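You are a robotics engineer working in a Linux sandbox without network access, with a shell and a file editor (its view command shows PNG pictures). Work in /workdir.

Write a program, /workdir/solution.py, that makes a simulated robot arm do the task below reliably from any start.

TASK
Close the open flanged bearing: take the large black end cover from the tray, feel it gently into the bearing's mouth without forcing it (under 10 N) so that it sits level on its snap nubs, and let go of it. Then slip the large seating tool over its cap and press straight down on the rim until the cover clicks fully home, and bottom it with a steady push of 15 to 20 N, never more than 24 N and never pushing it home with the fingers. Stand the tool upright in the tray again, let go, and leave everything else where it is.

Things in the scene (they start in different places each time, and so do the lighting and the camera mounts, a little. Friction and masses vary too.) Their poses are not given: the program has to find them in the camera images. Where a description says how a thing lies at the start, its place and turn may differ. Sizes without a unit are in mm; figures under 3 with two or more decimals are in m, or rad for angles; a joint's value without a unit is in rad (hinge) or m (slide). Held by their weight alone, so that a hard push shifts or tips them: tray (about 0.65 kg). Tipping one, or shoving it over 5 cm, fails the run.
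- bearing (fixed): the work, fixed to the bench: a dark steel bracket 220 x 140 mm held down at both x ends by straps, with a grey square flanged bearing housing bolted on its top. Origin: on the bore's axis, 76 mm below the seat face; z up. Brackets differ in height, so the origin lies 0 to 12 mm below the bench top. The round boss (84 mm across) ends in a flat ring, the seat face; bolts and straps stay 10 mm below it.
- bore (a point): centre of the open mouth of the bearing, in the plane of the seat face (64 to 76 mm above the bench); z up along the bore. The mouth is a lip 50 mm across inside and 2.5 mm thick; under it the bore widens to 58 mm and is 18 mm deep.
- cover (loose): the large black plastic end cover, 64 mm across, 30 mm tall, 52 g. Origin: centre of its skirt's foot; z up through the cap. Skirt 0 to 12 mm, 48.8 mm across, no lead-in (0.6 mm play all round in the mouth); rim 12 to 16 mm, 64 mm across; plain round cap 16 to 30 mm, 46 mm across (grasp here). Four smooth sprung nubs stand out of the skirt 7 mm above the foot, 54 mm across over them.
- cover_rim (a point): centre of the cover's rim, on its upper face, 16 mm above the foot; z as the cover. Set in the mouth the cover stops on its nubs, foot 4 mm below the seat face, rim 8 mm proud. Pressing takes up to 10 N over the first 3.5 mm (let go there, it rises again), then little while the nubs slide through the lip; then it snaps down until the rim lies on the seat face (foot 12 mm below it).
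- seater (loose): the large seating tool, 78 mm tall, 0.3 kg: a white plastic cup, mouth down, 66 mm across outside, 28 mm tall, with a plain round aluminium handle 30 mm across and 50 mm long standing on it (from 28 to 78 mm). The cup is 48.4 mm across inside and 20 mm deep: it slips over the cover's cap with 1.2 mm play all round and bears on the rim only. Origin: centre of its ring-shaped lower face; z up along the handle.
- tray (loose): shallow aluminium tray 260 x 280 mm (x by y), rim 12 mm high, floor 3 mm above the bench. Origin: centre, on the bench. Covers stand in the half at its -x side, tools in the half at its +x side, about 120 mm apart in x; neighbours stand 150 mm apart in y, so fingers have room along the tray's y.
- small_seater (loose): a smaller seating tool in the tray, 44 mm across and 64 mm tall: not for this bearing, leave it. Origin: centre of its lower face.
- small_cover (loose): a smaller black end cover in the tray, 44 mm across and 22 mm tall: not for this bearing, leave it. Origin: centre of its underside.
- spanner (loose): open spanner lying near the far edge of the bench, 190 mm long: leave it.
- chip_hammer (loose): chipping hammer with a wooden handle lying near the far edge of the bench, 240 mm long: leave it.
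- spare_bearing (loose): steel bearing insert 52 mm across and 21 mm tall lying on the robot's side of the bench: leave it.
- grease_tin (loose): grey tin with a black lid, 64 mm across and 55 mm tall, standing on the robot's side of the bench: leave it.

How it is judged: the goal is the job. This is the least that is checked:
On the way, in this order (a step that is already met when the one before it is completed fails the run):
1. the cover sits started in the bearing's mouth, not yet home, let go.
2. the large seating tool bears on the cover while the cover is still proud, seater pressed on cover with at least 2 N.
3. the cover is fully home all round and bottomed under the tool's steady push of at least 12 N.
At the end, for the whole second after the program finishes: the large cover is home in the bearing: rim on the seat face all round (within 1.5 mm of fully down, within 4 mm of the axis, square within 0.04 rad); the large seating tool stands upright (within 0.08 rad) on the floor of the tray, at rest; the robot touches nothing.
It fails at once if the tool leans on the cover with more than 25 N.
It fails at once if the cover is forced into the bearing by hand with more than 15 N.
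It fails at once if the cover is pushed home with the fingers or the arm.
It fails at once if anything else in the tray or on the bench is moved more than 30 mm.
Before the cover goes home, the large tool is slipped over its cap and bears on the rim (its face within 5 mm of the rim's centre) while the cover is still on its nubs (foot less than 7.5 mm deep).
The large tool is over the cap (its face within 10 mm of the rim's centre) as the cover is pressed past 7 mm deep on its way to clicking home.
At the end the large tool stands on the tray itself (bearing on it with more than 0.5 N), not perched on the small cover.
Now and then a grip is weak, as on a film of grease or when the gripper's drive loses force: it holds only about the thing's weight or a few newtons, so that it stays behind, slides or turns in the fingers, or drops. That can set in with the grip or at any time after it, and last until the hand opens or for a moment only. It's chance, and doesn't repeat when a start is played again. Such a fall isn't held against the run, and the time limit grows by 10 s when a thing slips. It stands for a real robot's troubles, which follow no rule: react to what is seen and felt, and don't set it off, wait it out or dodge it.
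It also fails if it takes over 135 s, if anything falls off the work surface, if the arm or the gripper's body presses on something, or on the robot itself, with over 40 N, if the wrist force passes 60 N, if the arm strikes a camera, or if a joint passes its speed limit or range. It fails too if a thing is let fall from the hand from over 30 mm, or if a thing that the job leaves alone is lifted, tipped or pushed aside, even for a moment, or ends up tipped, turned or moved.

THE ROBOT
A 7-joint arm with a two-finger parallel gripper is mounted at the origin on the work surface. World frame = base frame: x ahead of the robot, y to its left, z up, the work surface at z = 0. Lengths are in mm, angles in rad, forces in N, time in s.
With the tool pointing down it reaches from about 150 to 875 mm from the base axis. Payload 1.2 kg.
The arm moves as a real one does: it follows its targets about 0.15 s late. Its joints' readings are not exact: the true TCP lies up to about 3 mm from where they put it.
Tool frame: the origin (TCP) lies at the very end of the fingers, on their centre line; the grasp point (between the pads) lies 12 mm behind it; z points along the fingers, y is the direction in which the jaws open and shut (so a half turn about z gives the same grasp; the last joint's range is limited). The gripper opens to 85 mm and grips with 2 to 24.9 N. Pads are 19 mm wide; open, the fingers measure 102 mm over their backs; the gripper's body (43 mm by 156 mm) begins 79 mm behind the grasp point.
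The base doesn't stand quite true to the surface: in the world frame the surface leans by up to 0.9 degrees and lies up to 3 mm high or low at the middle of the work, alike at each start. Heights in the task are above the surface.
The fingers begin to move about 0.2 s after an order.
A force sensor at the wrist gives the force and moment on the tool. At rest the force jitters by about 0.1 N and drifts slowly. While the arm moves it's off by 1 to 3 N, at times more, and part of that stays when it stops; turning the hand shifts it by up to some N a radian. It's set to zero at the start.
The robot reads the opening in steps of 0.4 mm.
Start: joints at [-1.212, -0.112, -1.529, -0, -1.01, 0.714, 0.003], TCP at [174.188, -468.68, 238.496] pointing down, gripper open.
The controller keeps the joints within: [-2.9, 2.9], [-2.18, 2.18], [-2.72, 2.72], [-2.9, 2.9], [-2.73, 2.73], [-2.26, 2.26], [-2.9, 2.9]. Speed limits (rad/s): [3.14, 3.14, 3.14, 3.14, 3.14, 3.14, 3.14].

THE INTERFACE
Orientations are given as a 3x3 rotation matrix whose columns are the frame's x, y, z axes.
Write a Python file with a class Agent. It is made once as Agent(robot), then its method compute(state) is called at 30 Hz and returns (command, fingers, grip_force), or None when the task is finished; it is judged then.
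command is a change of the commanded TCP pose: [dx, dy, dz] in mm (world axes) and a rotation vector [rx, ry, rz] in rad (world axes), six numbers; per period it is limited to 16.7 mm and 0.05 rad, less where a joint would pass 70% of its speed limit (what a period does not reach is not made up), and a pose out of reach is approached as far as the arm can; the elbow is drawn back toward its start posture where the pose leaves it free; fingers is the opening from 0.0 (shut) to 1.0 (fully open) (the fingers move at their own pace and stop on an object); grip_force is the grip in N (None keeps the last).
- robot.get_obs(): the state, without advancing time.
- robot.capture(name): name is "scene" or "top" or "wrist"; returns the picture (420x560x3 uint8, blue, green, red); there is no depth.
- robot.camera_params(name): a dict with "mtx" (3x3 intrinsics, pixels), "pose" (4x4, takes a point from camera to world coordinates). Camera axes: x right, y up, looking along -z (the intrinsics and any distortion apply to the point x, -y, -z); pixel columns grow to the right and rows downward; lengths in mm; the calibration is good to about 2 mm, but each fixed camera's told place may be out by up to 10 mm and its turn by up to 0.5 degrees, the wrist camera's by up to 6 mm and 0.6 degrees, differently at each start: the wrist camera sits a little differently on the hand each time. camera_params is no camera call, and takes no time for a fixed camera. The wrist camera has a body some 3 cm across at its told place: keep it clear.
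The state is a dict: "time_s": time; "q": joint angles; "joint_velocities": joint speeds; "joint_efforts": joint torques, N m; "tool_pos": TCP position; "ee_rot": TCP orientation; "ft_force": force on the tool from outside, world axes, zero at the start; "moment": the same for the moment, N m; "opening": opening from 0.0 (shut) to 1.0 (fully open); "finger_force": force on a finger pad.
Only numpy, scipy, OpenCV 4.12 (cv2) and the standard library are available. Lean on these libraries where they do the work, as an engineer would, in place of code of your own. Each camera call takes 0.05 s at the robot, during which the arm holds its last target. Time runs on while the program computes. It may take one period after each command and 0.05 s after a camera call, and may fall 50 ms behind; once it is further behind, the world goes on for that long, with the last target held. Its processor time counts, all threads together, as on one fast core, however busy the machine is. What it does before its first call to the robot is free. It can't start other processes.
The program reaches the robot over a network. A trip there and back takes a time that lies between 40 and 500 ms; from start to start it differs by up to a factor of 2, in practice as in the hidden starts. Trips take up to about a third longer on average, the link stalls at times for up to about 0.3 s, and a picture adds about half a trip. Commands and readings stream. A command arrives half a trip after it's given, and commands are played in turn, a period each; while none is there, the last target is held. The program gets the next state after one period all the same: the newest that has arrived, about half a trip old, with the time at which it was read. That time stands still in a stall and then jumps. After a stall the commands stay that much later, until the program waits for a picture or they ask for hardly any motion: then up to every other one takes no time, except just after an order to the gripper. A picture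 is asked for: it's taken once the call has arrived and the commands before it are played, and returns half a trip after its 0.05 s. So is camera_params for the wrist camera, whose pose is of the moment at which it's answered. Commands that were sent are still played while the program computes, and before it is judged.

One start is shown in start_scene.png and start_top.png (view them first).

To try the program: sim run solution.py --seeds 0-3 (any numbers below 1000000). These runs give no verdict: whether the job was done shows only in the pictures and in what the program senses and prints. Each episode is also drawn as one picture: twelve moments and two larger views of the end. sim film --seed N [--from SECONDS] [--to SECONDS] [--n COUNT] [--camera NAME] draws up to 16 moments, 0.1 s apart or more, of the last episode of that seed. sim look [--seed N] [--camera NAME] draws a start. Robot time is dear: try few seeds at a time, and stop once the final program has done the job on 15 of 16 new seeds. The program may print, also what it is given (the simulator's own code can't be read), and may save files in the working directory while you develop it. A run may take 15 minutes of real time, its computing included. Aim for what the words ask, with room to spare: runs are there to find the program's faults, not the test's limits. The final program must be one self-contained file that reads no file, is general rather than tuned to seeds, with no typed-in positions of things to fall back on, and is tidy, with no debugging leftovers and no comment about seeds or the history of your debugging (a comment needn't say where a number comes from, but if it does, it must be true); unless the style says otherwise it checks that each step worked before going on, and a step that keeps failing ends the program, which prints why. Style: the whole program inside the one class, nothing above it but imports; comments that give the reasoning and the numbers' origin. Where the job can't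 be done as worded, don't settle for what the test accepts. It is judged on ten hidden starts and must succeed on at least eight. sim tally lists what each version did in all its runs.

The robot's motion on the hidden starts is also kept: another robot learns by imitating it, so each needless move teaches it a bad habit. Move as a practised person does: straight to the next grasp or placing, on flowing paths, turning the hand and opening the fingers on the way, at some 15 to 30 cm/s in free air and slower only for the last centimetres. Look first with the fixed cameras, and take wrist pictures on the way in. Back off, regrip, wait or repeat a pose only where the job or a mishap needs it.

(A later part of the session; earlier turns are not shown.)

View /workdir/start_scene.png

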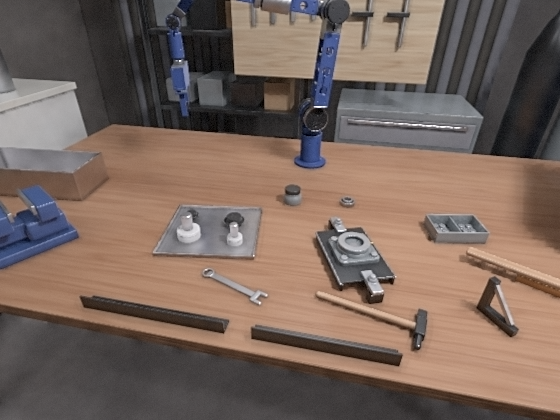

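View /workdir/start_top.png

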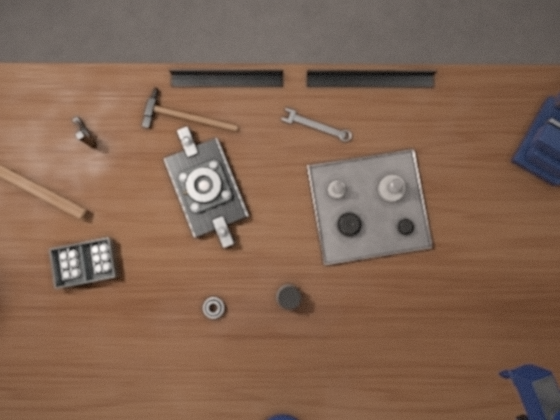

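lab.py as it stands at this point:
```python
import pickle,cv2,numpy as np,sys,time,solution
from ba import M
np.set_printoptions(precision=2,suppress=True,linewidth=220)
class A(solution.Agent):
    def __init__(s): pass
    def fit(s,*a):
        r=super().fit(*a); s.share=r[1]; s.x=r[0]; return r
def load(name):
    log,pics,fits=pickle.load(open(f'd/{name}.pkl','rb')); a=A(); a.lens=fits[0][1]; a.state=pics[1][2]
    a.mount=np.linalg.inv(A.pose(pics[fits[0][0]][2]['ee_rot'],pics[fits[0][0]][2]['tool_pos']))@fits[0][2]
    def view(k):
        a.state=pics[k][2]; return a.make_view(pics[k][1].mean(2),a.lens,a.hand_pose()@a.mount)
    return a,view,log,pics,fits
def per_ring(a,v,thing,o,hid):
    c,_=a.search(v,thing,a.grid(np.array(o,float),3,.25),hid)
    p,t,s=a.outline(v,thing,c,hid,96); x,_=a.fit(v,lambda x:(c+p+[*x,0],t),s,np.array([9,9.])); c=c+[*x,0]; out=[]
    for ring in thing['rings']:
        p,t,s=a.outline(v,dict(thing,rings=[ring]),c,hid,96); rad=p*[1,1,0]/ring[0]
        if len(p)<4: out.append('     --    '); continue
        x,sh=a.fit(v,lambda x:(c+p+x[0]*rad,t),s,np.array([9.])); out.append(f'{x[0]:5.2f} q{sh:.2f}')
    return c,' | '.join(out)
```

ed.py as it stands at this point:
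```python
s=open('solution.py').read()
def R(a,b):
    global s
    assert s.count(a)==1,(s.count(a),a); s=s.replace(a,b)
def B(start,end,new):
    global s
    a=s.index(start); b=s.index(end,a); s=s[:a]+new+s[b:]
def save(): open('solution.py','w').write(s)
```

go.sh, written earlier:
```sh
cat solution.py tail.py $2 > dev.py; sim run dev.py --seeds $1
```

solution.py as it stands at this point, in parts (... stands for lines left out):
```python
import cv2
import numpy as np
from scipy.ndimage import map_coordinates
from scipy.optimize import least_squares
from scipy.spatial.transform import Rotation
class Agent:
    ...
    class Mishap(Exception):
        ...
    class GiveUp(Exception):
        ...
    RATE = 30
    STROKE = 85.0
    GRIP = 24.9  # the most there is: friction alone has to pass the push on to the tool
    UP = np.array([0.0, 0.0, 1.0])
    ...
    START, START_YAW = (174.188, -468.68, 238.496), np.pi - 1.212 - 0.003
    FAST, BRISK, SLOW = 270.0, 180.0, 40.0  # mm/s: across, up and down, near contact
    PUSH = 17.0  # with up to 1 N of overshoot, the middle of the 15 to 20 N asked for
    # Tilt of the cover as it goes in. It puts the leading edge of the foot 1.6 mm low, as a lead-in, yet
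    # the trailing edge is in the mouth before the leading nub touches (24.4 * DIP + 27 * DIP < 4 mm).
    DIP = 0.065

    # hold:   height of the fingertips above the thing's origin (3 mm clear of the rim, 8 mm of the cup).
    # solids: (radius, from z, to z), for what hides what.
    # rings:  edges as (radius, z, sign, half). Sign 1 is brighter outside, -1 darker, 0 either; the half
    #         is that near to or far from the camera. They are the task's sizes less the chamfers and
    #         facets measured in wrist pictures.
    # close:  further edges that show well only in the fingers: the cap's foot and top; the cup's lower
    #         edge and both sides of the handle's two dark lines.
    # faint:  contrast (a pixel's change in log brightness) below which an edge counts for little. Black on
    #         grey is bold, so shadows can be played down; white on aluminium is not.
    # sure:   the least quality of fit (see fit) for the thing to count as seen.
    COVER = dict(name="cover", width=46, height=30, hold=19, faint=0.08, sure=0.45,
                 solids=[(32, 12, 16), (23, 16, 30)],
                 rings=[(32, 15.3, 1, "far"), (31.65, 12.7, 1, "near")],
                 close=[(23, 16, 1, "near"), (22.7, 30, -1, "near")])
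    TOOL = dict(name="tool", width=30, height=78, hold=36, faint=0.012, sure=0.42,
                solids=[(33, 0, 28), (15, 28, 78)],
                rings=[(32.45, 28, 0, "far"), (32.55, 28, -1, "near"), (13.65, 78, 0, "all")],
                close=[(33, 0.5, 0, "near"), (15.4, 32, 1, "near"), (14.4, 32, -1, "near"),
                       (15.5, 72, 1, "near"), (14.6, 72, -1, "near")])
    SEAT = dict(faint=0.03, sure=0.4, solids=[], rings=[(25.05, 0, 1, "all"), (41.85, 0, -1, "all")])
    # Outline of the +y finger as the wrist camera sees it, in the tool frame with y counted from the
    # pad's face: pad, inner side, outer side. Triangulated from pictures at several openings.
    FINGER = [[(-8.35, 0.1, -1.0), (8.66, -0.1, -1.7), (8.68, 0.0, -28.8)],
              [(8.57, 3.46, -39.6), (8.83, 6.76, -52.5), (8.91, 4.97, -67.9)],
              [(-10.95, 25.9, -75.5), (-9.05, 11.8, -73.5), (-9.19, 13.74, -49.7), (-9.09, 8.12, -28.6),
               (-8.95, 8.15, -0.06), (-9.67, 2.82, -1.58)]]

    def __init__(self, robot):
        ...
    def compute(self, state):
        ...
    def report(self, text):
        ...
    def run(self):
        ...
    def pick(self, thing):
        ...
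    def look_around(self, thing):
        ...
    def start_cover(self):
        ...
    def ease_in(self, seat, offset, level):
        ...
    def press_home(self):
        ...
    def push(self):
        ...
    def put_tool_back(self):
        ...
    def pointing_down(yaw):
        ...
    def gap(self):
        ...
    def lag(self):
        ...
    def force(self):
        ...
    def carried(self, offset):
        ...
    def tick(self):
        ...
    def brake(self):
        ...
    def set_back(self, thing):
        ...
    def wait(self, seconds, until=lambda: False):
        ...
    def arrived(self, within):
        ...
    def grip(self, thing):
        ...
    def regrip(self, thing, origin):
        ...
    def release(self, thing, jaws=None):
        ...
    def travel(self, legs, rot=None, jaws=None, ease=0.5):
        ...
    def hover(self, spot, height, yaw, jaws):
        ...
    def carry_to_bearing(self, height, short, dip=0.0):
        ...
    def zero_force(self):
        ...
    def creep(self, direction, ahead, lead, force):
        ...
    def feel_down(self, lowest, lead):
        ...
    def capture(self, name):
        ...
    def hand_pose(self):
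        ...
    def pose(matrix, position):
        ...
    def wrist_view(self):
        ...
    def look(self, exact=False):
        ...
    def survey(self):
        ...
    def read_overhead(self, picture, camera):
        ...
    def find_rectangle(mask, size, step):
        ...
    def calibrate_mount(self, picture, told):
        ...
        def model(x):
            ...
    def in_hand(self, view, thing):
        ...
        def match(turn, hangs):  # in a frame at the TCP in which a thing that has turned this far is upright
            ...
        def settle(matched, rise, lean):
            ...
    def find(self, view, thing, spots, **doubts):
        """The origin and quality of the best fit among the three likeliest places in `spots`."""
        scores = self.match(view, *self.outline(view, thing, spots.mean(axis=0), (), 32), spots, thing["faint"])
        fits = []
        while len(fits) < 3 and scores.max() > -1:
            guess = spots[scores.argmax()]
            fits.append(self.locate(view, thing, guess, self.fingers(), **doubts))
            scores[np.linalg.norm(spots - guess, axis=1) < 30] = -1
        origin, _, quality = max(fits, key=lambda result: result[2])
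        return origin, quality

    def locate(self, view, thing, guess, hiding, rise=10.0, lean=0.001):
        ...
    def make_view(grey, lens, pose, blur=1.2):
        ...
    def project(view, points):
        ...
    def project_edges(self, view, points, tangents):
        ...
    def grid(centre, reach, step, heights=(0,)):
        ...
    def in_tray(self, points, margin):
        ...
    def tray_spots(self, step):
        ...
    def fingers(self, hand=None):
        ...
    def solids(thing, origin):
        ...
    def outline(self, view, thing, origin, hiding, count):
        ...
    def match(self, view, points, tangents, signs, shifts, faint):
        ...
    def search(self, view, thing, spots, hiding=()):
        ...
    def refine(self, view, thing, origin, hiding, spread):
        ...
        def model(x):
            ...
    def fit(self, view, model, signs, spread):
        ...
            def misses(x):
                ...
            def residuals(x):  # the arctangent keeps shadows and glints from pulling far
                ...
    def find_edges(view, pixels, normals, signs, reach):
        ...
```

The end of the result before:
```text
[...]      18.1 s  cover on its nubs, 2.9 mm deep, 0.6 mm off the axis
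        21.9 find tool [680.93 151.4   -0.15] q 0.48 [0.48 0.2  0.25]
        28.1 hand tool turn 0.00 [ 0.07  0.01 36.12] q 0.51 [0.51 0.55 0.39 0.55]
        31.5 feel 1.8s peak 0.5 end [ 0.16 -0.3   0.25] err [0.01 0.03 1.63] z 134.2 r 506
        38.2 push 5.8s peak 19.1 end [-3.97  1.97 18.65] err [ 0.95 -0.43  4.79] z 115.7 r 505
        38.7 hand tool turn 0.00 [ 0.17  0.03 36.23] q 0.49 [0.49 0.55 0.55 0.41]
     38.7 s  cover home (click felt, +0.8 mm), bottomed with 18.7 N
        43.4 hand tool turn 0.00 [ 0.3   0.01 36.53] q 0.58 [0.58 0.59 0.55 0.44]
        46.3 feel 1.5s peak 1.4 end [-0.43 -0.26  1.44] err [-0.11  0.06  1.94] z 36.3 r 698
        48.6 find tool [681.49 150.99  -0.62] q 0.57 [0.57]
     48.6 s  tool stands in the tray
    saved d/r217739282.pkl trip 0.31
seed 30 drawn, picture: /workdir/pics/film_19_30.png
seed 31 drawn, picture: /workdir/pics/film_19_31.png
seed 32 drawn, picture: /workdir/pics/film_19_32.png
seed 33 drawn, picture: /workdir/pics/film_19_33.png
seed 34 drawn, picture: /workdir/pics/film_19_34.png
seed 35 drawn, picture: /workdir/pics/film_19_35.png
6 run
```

```bash
cd /workdir; for p in 30:217597348 31:217676673 32:217596990 33:217591075 34:217733604 35:217739282; do cp d/r${p#*:}.pkl d/t${p%:*}.pkl; done; cat > r7.py <<'E'
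from lab import *
T={'t0':1.25,'t13':.2,'t2':1.7,'t22':.05,'t30':.5,'t31':-.1,'t32':.65,'t33':1.85,'t34':1.2,'t35':.95}
E=[]
for n,dz in T.items():
    a,view,log,pics,fits=load(n); f=[f for f in fits if 'name' not in f[3]][0]; v=view(f[0]); o=f[6][0]+[0,0,dz]; hid=f[5]
    S=dict(a.SEAT,rings=[(25.05,0,1,'near'),(25.05,0,1,'far'),(41.85,0,-1,'near'),(41.85,0,-1,'far')])
    c,s=per_ring(a,v,S,o,hid); e=[]
    for rings,lean in ((a.SEAT['rings'],.001),(a.SEAT['rings'],.01),([(25.05,0,1,'all'),(41.7,0,-1,'all')],.001),([(25.05,0,1,'all'),(41.7,0,-1,'all')],.02),([(25.15,0,1,'all'),(41.7,0,-1,'all')],.001),([(41.7,0,-1,'all')],.001)):
        r=a.locate(v,dict(a.SEAT,rings=rings),f[6][0],hid,lean=lean); e.append(r[0][2]-o[2])
    print(n,s,np.array(e),np.sign(o[1])); E.append(e)
print(np.mean(E,0),np.std(E,0))
base=a.TOOL['rings']; lines=a.TOOL['close'][1:]; Q=[]; ims=[]
for n in list(T)+['s7','s13','s19']:
    a,view,log,pics,fits=load(n); a.read_overhead(pics[0][1],pics[0][3])
    for f in fits:
        if f[3].get('name')=='tool' and abs(f[2][0,3])>200 and len(f[3]['rings'])==3 and (n[0]=='t'):
            v=view(f[0]); o=f[6][0]; row=[]
            for rings in (base,base+lines,base[:2]+lines,base[:2]+lines[:2]):
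                th=dict(a.TOOL,rings=rings); a.tray[2]=o[2]; sp=a.tray_spots(2)
                r,q=a.find(v,th,sp,rise=.6); r2,q2=a.find(v,th,sp[np.linalg.norm(sp-o,axis=1)>20],rise=.6)
                row+=[q if np.linalg.norm(r-o)<3 else -q,q2]
            Q.append(row); print(n,f[0],np.array(row))
            if n=='t31': ims.append(pics[f[0]][1][130:330,190:380])
Q=np.array(Q); print(Q[:,::2].min(0),Q[:,::2].mean(0),Q[:,1::2].max(0))
cv2.imwrite('m.png',cv2.resize(np.hstack(ims[:4]),None,fx=2.4,fy=2.4,interpolation=cv2.INTER_CUBIC))
E
python3 r7.py
```

View /workdir/m.png

```text
t0  0.07 q0.81 | -0.04 q0.85 | -0.21 q0.79 |  0.03 q0.68 [-1.27 -1.33 -0.39 -0.63 -0.27 -0.7 ] 1.0
t13  0.15 q0.83 | -0.21 q0.92 | -0.06 q0.96 |  0.06 q0.92 [-0.21 -0.3   0.57  0.37  0.79  0.87] -1.0
t2  0.01 q0.91 | -0.05 q0.81 | -0.28 q0.57 | -0.37 q0.43 [-1.77 -1.71 -1.26 -1.02 -1.29 -4.04] 1.0
t22  0.08 q0.89 | -0.20 q0.66 | -0.18 q0.66 |  0.03 q0.84 [-0.02 -0.14  0.75  0.53  0.81  1.82] -1.0
t30  0.02 q0.88 | -0.02 q0.94 | -0.08 q0.91 |  0.00 q0.90 [-0.47 -0.46  0.28  0.42  0.34  0.33] 1.0
t31  0.20 q0.66 | -0.03 q0.96 | -0.04 q0.84 |  0.04 q0.88 [ 0.14 -0.01  0.87  0.39  1.01  1.16] -1.0
t32  0.20 q0.88 | -0.14 q0.82 | -0.11 q0.94 | -0.02 q0.93 [-0.64 -0.79  0.17 -0.2   0.31  0.54] -1.0
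t33  0.11 q0.95 |  0.03 q0.74 | -0.20 q0.84 | -0.15 q0.79 [-1.86 -1.89 -1.05 -1.21 -0.94 -1.07] -1.0
t34  0.09 q0.82 | -0.10 q0.81 | -0.09 q0.88 | -0.06 q0.82 [-1.14 -1.09 -0.47 -0.08 -0.43  0.14] 1.0
t35  0.24 q0.79 | -0.03 q0.99 | -0.07 q0.95 | -0.07 q0.92 [-1.03 -1.15 -0.2  -0.45 -0.11  0.14] -1.0
[-0.83 -0.89 -0.07 -0.19  0.02 -0.08] [0.66 0.62 0.69 0.59 0.73 1.54]
t0 6 [0.54 0.35 0.57 0.28 0.63 0.28 0.66 0.21]
t0 10 [0.52 0.31 0.57 0.26 0.64 0.19 0.67 0.23]
t13 5 [0.62 0.33 0.58 0.25 0.63 0.27 0.63 0.27]
t13 9 [0.56 0.3  0.57 0.25 0.6  0.25 0.58 0.28]
t2 6 [0.47 0.31 0.49 0.28 0.62 0.28 0.64 0.38]
t2 10 [0.5  0.36 0.55 0.25 0.61 0.28 0.63 0.26]
t22 5 [0.62 0.35 0.5  0.23 0.57 0.25 0.57 0.29]
t22 9 [0.64 0.31 0.5  0.24 0.6  0.23 0.6  0.33]
t30 5 [0.6  0.27 0.59 0.23 0.55 0.24 0.56 0.33]
t30 9 [0.63 0.27 0.6  0.23 0.59 0.27 0.59 0.3 ]
t31 5 [0.54 0.39 0.54 0.27 0.63 0.27 0.6  0.27]
t31 9 [0.39 0.3  0.58 0.24 0.67 0.22 0.64 0.26]
t31 10 [0.65 0.31 0.56 0.23 0.59 0.26 0.66 0.22]
t31 11 [0.47 0.31 0.5  0.24 0.61 0.23 0.57 0.29]
t31 13 [0.38 0.28 0.57 0.22 0.67 0.24 0.63 0.27]
t31 14 [0.63 0.32 0.54 0.28 0.58 0.27 0.65 0.25]
t31 15 [0.42 0.38 0.51 0.35 0.61 0.22 0.55 0.26]
t31 17 [0.52 0.32 0.59 0.25 0.67 0.22 0.63 0.28]
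t32 5 [0.51 0.33 0.58 0.25 0.62 0.21 0.58 0.31]
t32 9 [0.51 0.34 0.58 0.31 0.61 0.26 0.56 0.3 ]
t33 5 [0.59 0.36 0.57 0.3  0.67 0.29 0.66 0.28]
t33 9 [0.57 0.33 0.59 0.28 0.66 0.23 0.66 0.29]
t34 5 [0.64 0.28 0.55 0.2  0.53 0.17 0.57 0.18]
t34 9 [0.66 0.3  0.59 0.22 0.55 0.21 0.57 0.23]
t35 5 [0.57 0.29 0.5  0.35 0.61 0.24 0.64 0.23]
t35 9 [0.57 0.36 0.54 0.33 0.63 0.21 0.66 0.31]
[0.38 0.49 0.53 0.55] [0.55 0.55 0.61 0.61] [0.39 0.35 0.29 0.38]
```

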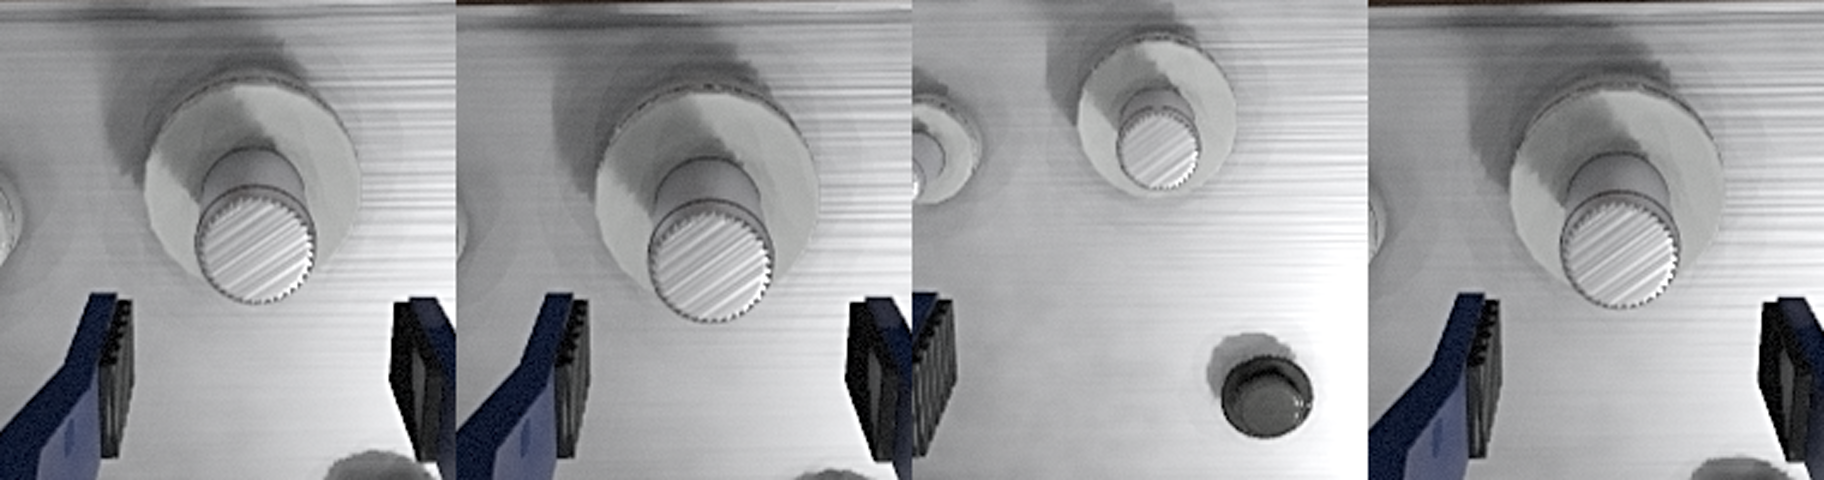

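```bash
cd /workdir; python3 - <<'E'
from ed import *
B("                rings=[(32.45, 28","    # Outline of the +y",'''                rings=[(32.45, 28, 0, "far"), (32.55, 28, -1, "near"), (15.4, 32, 1, "near"),
                       (14.4, 32, -1, "near"), (15.5, 72, 1, "near"), (14.6, 72, -1, "near")],
                close=[(33, 0.5, 0, "near"), (13.65, 78, 0, "all")])
    SEAT = dict(faint=0.03, sure=0.4, solids=[], rings=[(25.05, 0, 1, "all"), (41.7, 0, -1, "all")])
''')
R("faint=0.012, sure=0.42","faint=0.012, sure=0.4")
B("    # rings: ","    # faint: ",'''    # rings:  edges as (radius, z, sign, half). Sign 1 is brighter outside, -1 darker, 0 either; the half
    #         is that near to or far from the camera. They are the task's sizes less the chamfers and
    #         facets measured in wrist pictures, which also show two dark lines round the tool's handle.
    # close:  further edges that show well only in the fingers: the cap's foot and top, the cup's lower
    #         edge and the handle's top.
''')
R("len(fits) < 3","len(fits) < 4"); R("three likeliest","four likeliest")
save()
E
cat > f1.py <<'E'

Dev = Agent
class Agent(Dev):
    # cover falls half way; then an unsensed weak grip from the push until the hand opens
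    n = 0; weak = False; done = False
    def push(s):
        if not s.done: s.weak = s.done = True
        return Dev.push(s)
    def compute(s, st):
        if s.weak and st['finger_force'] > .5: st = dict(st, finger_force=24.9)
        c = Dev.compute(s, st)
        if c is None: return c
        if s.jaws > 0: s.weak = False
        if s.held is s.COVER and s.n < 3 and np.linalg.norm((s.pos - s.place['cover'])[:2]) > 170:
            s.n += 1; return c[0], .62, c[2]
        return c[0], c[1], 2.0 if s.weak else c[2]
E
cat > f2.py <<'E'

Dev = Agent
class Agent(Dev):
    # insertion aimed 1.4 mm off sideways; tool aimed 2.5 mm off once; tool falls on the way back
    n = 0; once = True
    def ease_in(s, seat, offset, level):
        return Dev.ease_in(s, seat + 1.4 * np.cross(s.UP, s.onward), offset, level)
    def press_home(s):
        if s.once: s.once = False; s.place['cover'] = s.place['cover'] + [1.8, 1.8, 0]
        return Dev.press_home(s)
    back = False
    def put_tool_back(s):
        s.back = True; return Dev.put_tool_back(s)
    def compute(s, st):
        c = Dev.compute(s, st)
        if c is None: return c
        if s.back and s.held and s.n < 4 and np.linalg.norm((s.pos - s.place['tool'])[:2]) > 170:
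            s.n += 1; return c[0], .45, c[2]
        return c
E
F='find cover.*\[0...\?\]$'; sh go.sh 30 f1.py 2>&1 | grep -v "$F"; sh go.sh 34 f2.py 2>&1 | grep -v "$F"
```

```text
seed 30: ran (112.43 s, 2.64 s of it while the program computed)
  peaks (forces smoothed over 0.04 s; joint_speed as a share of its limit): {'wrist_N': 16.73, 'joint_speed': 0.37}
  printed:
         6.2 find cover [449.02 -73.42   0.97] q 0.86 [0.86 0.17 0.15 0.15]
        10.8 WEAK ff 0.0 cover
     11.2 s  mishap: the cover slipped out of the fingers
        14.4 find cover [556.27 114.46  -1.05] q 0.58 [0.58 0.39 0.32 0.27]
        14.4 find cover [588.23 242.17  12.47] q 0.29 [0.26 0.29 0.19 0.27]
        14.4 find cover [567.39 289.37  27.89] q 0.28 [0.24 0.24 0.2  0.28]
        14.4 find cover [572.58 284.36  43.95] q 0.24 [0.2  0.22 0.2  0.24]
        14.4 find cover [570.04 240.54  62.77] q 0.27 [0.27 0.18 0.22 0.25]
        14.4 find cover [627.7  295.05  64.9 ] q 0.29 [0.23 0.24 0.23 0.29]
        14.4 find cover [633.08 282.54  77.49] q 0.36 [0.25 0.25 0.22 0.36]
        14.4 find cover [569.34 288.03  91.79] q 0.24 [0.23 0.22 0.24 0.24]
        18.0 find cover [556.02 114.68  -1.53] q 0.61 [0.61 0.18 0.17 0.23]
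        23.4 hand cover turn 0.00 [-0.   -0.02 19.26] q 0.69 [0.69 0.77 0.69 0.76]
        23.4 seat [621.07 299.28  60.19] q 0.89 [0.89]
        28.3 ease 4.9s peak 4.8 end [ 0.98 -2.28  3.68] err [-1.09  2.22 -0.15] z 77.2 r 690
             felt [ 0.73 -0.49 -2.26] onward [-0.42  0.91  0.  ]
        30.0 seat [622.13 297.51  60.2 ] q 0.68 [0.68]
     30.0 s  cover on its nubs, 4.2 mm deep, 0.9 mm off the axis
        34.0 find tool [ 546.17 -131.92    1.08] q 0.56 [0.56 0.18 0.21 0.13]
        40.5 hand tool turn 0.00 [-0.19 -0.09 35.85] q 0.51 [0.51 0.56 0.54 0.43]
        44.5 feel 2.3s peak 1.2 end [0.66 0.37 0.36] err [-0.01  0.02  1.7 ] z 119.5 r 689
        52.4 push 7.1s peak 16.9 end [-0.04 -0.09 16.84] err [0.02 0.18 6.4 ] z 92.2 r 690
        53.1 hand tool turn 0.00 [-0.13  0.   27.6 ] q 0.54 [0.36 0.54 0.46 0.43]
     53.1 s  the grip gave way under the push: gripping anew
     55.1 s  mishap: the fingers missed the tool
        57.6 find tool [622.87 296.64  66.13] q 0.63 [0.63 0.2  0.16 0.18]
        62.0 hand tool turn 0.00 [-0.29 -0.03 36.12] q 0.62 [0.62 0.58 0.58 0.49]
        66.1 feel 2.3s peak 0.6 end [-0.37 -0.12  0.04] err [-0.02  0.02  1.66] z 119.8 r 689
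        81.0 push 14.1s peak 17.1 end [-1.08  0.05 16.92] err [5.67 2.34 9.23] z 92.3 r 687
        81.7 hand tool turn 0.00 [ 5.18 -0.05 27.71] q 0.53 [0.39 0.51 0.53 0.4 ]
     81.7 s  the grip gave way under the push: gripping anew
     83.8 s  mishap: the fingers missed the tool
        86.4 find tool [622.85 296.42  65.87] q 0.59 [0.59 0.17 0.17 0.22]
        90.9 hand tool turn 0.00 [ 0.35 -0.06 36.22] q 0.58 [0.58 0.58 0.55 0.46]
        94.8 feel 2.3s peak 0.5 end [-0.28 -0.19  0.21] err [-0.03  0.02  1.67] z 119.9 r 690
       100.3 push 4.6s peak 19.4 end [-3.93 -1.4  18.96] err [1.39 0.58 6.57] z 101.9 r 689
       101.0 hand tool turn 0.00 [ 0.91 -0.02 36.77] q 0.53 [0.53 0.56 0.43 0.54]
    101.0 s  cover home (no click felt, +0.9 mm), bottomed with 19.0 N
       105.8 hand tool turn 0.00 [ 0.65 -0.04 37.08] q 0.57 [0.57 0.57 0.57 0.39]
       108.2 feel 1.0s peak 1.6 end [-0.43  0.45  1.62] err [-0.01 -0.12  2.08] z 40.3 r 563
       110.8 find tool [ 545.74 -131.99    1.49] q 0.56 [0.56]
    110.8 s  tool stands in the tray
    saved d/r218300962.pkl trip 0.41
seed 30 drawn, picture: /workdir/pics/film_20_30.png
1 run
seed 34: ran (52.66 s, 1.7 s of it while the program computed)
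  peaks (forces smoothed over 0.04 s; joint_speed as a share of its limit): {'wrist_N': 16.06, 'joint_speed': 0.18}
  printed:
         6.6 find cover [ 513.65 -147.66    1.67] q 0.89 [0.89 0.28 0.2  0.18]
        12.7 hand cover turn 0.03 [ 0.62 -0.01 21.11] q 0.69 [0.51 0.69 0.68 0.69]
        12.7 seat [491.26 323.18  61.07] q 0.83 [0.83]
        17.4 ease 4.6s peak 4.4 end [ 2.71 -1.02  2.61] err [-1.75  1.47  0.12] z 79.1 r 588
             felt [ 0.99  0.21 -3.05] onward [-0.54  0.84  0.  ]
        19.0 seat [492.13 322.21  61.09] q 0.63 [0.63]
     19.0 s  cover on its nubs, 3.5 mm deep, 0.9 mm off the axis
        22.3 find tool [602.51 -19.42   1.76] q 0.53 [0.53 0.28 0.16 0.18]
        27.8 hand tool turn 0.00 [ 0.18 -0.03 36.28] q 0.54 [0.54 0.54 0.53 0.43]
        31.1 feel 1.6s peak 1.2 end [-0.04 -0.06  1.45] err [-0.17 -0.15  1.33] z 123.1 r 591
        33.1 seat [491.91 322.16  61.09] q 0.75 [0.75]
     33.1 s  mishap: the tool met the top of the cap
        34.8 hand tool turn 0.00 [ 0.21 -0.05 36.44] q 0.54 [0.54 0.54 0.51 0.4 ]
        38.6 feel 2.1s peak 0.6 end [ 0.26 -0.02  0.16] err [-0.01  0.01  1.66] z 121.0 r 588
        44.8 push 5.3s peak 19.1 end [-3.37 -2.21 18.7 ] err [1.   0.67 5.54] z 102.3 r 587
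        45.4 hand tool turn 0.00 [ 0.52 -0.04 36.48] q 0.56 [0.56 0.58 0.54 0.44]
     45.4 s  cover home (click felt, +0.8 mm), bottomed with 18.7 N
        48.0 WEAK ff 0.0 tool
     48.5 s  mishap: the tool slipped out of the fingers
        50.7 find tool [590.83 173.89   5.67] q 0.23 [0.23 0.18 0.23 0.17]
     50.7 s  stopped: the tool is nowhere to be seen standing upright
    saved d/r218514801.pkl trip 0.37
seed 34 drawn, picture: /workdir/pics/film_21_34.png
1 run
```

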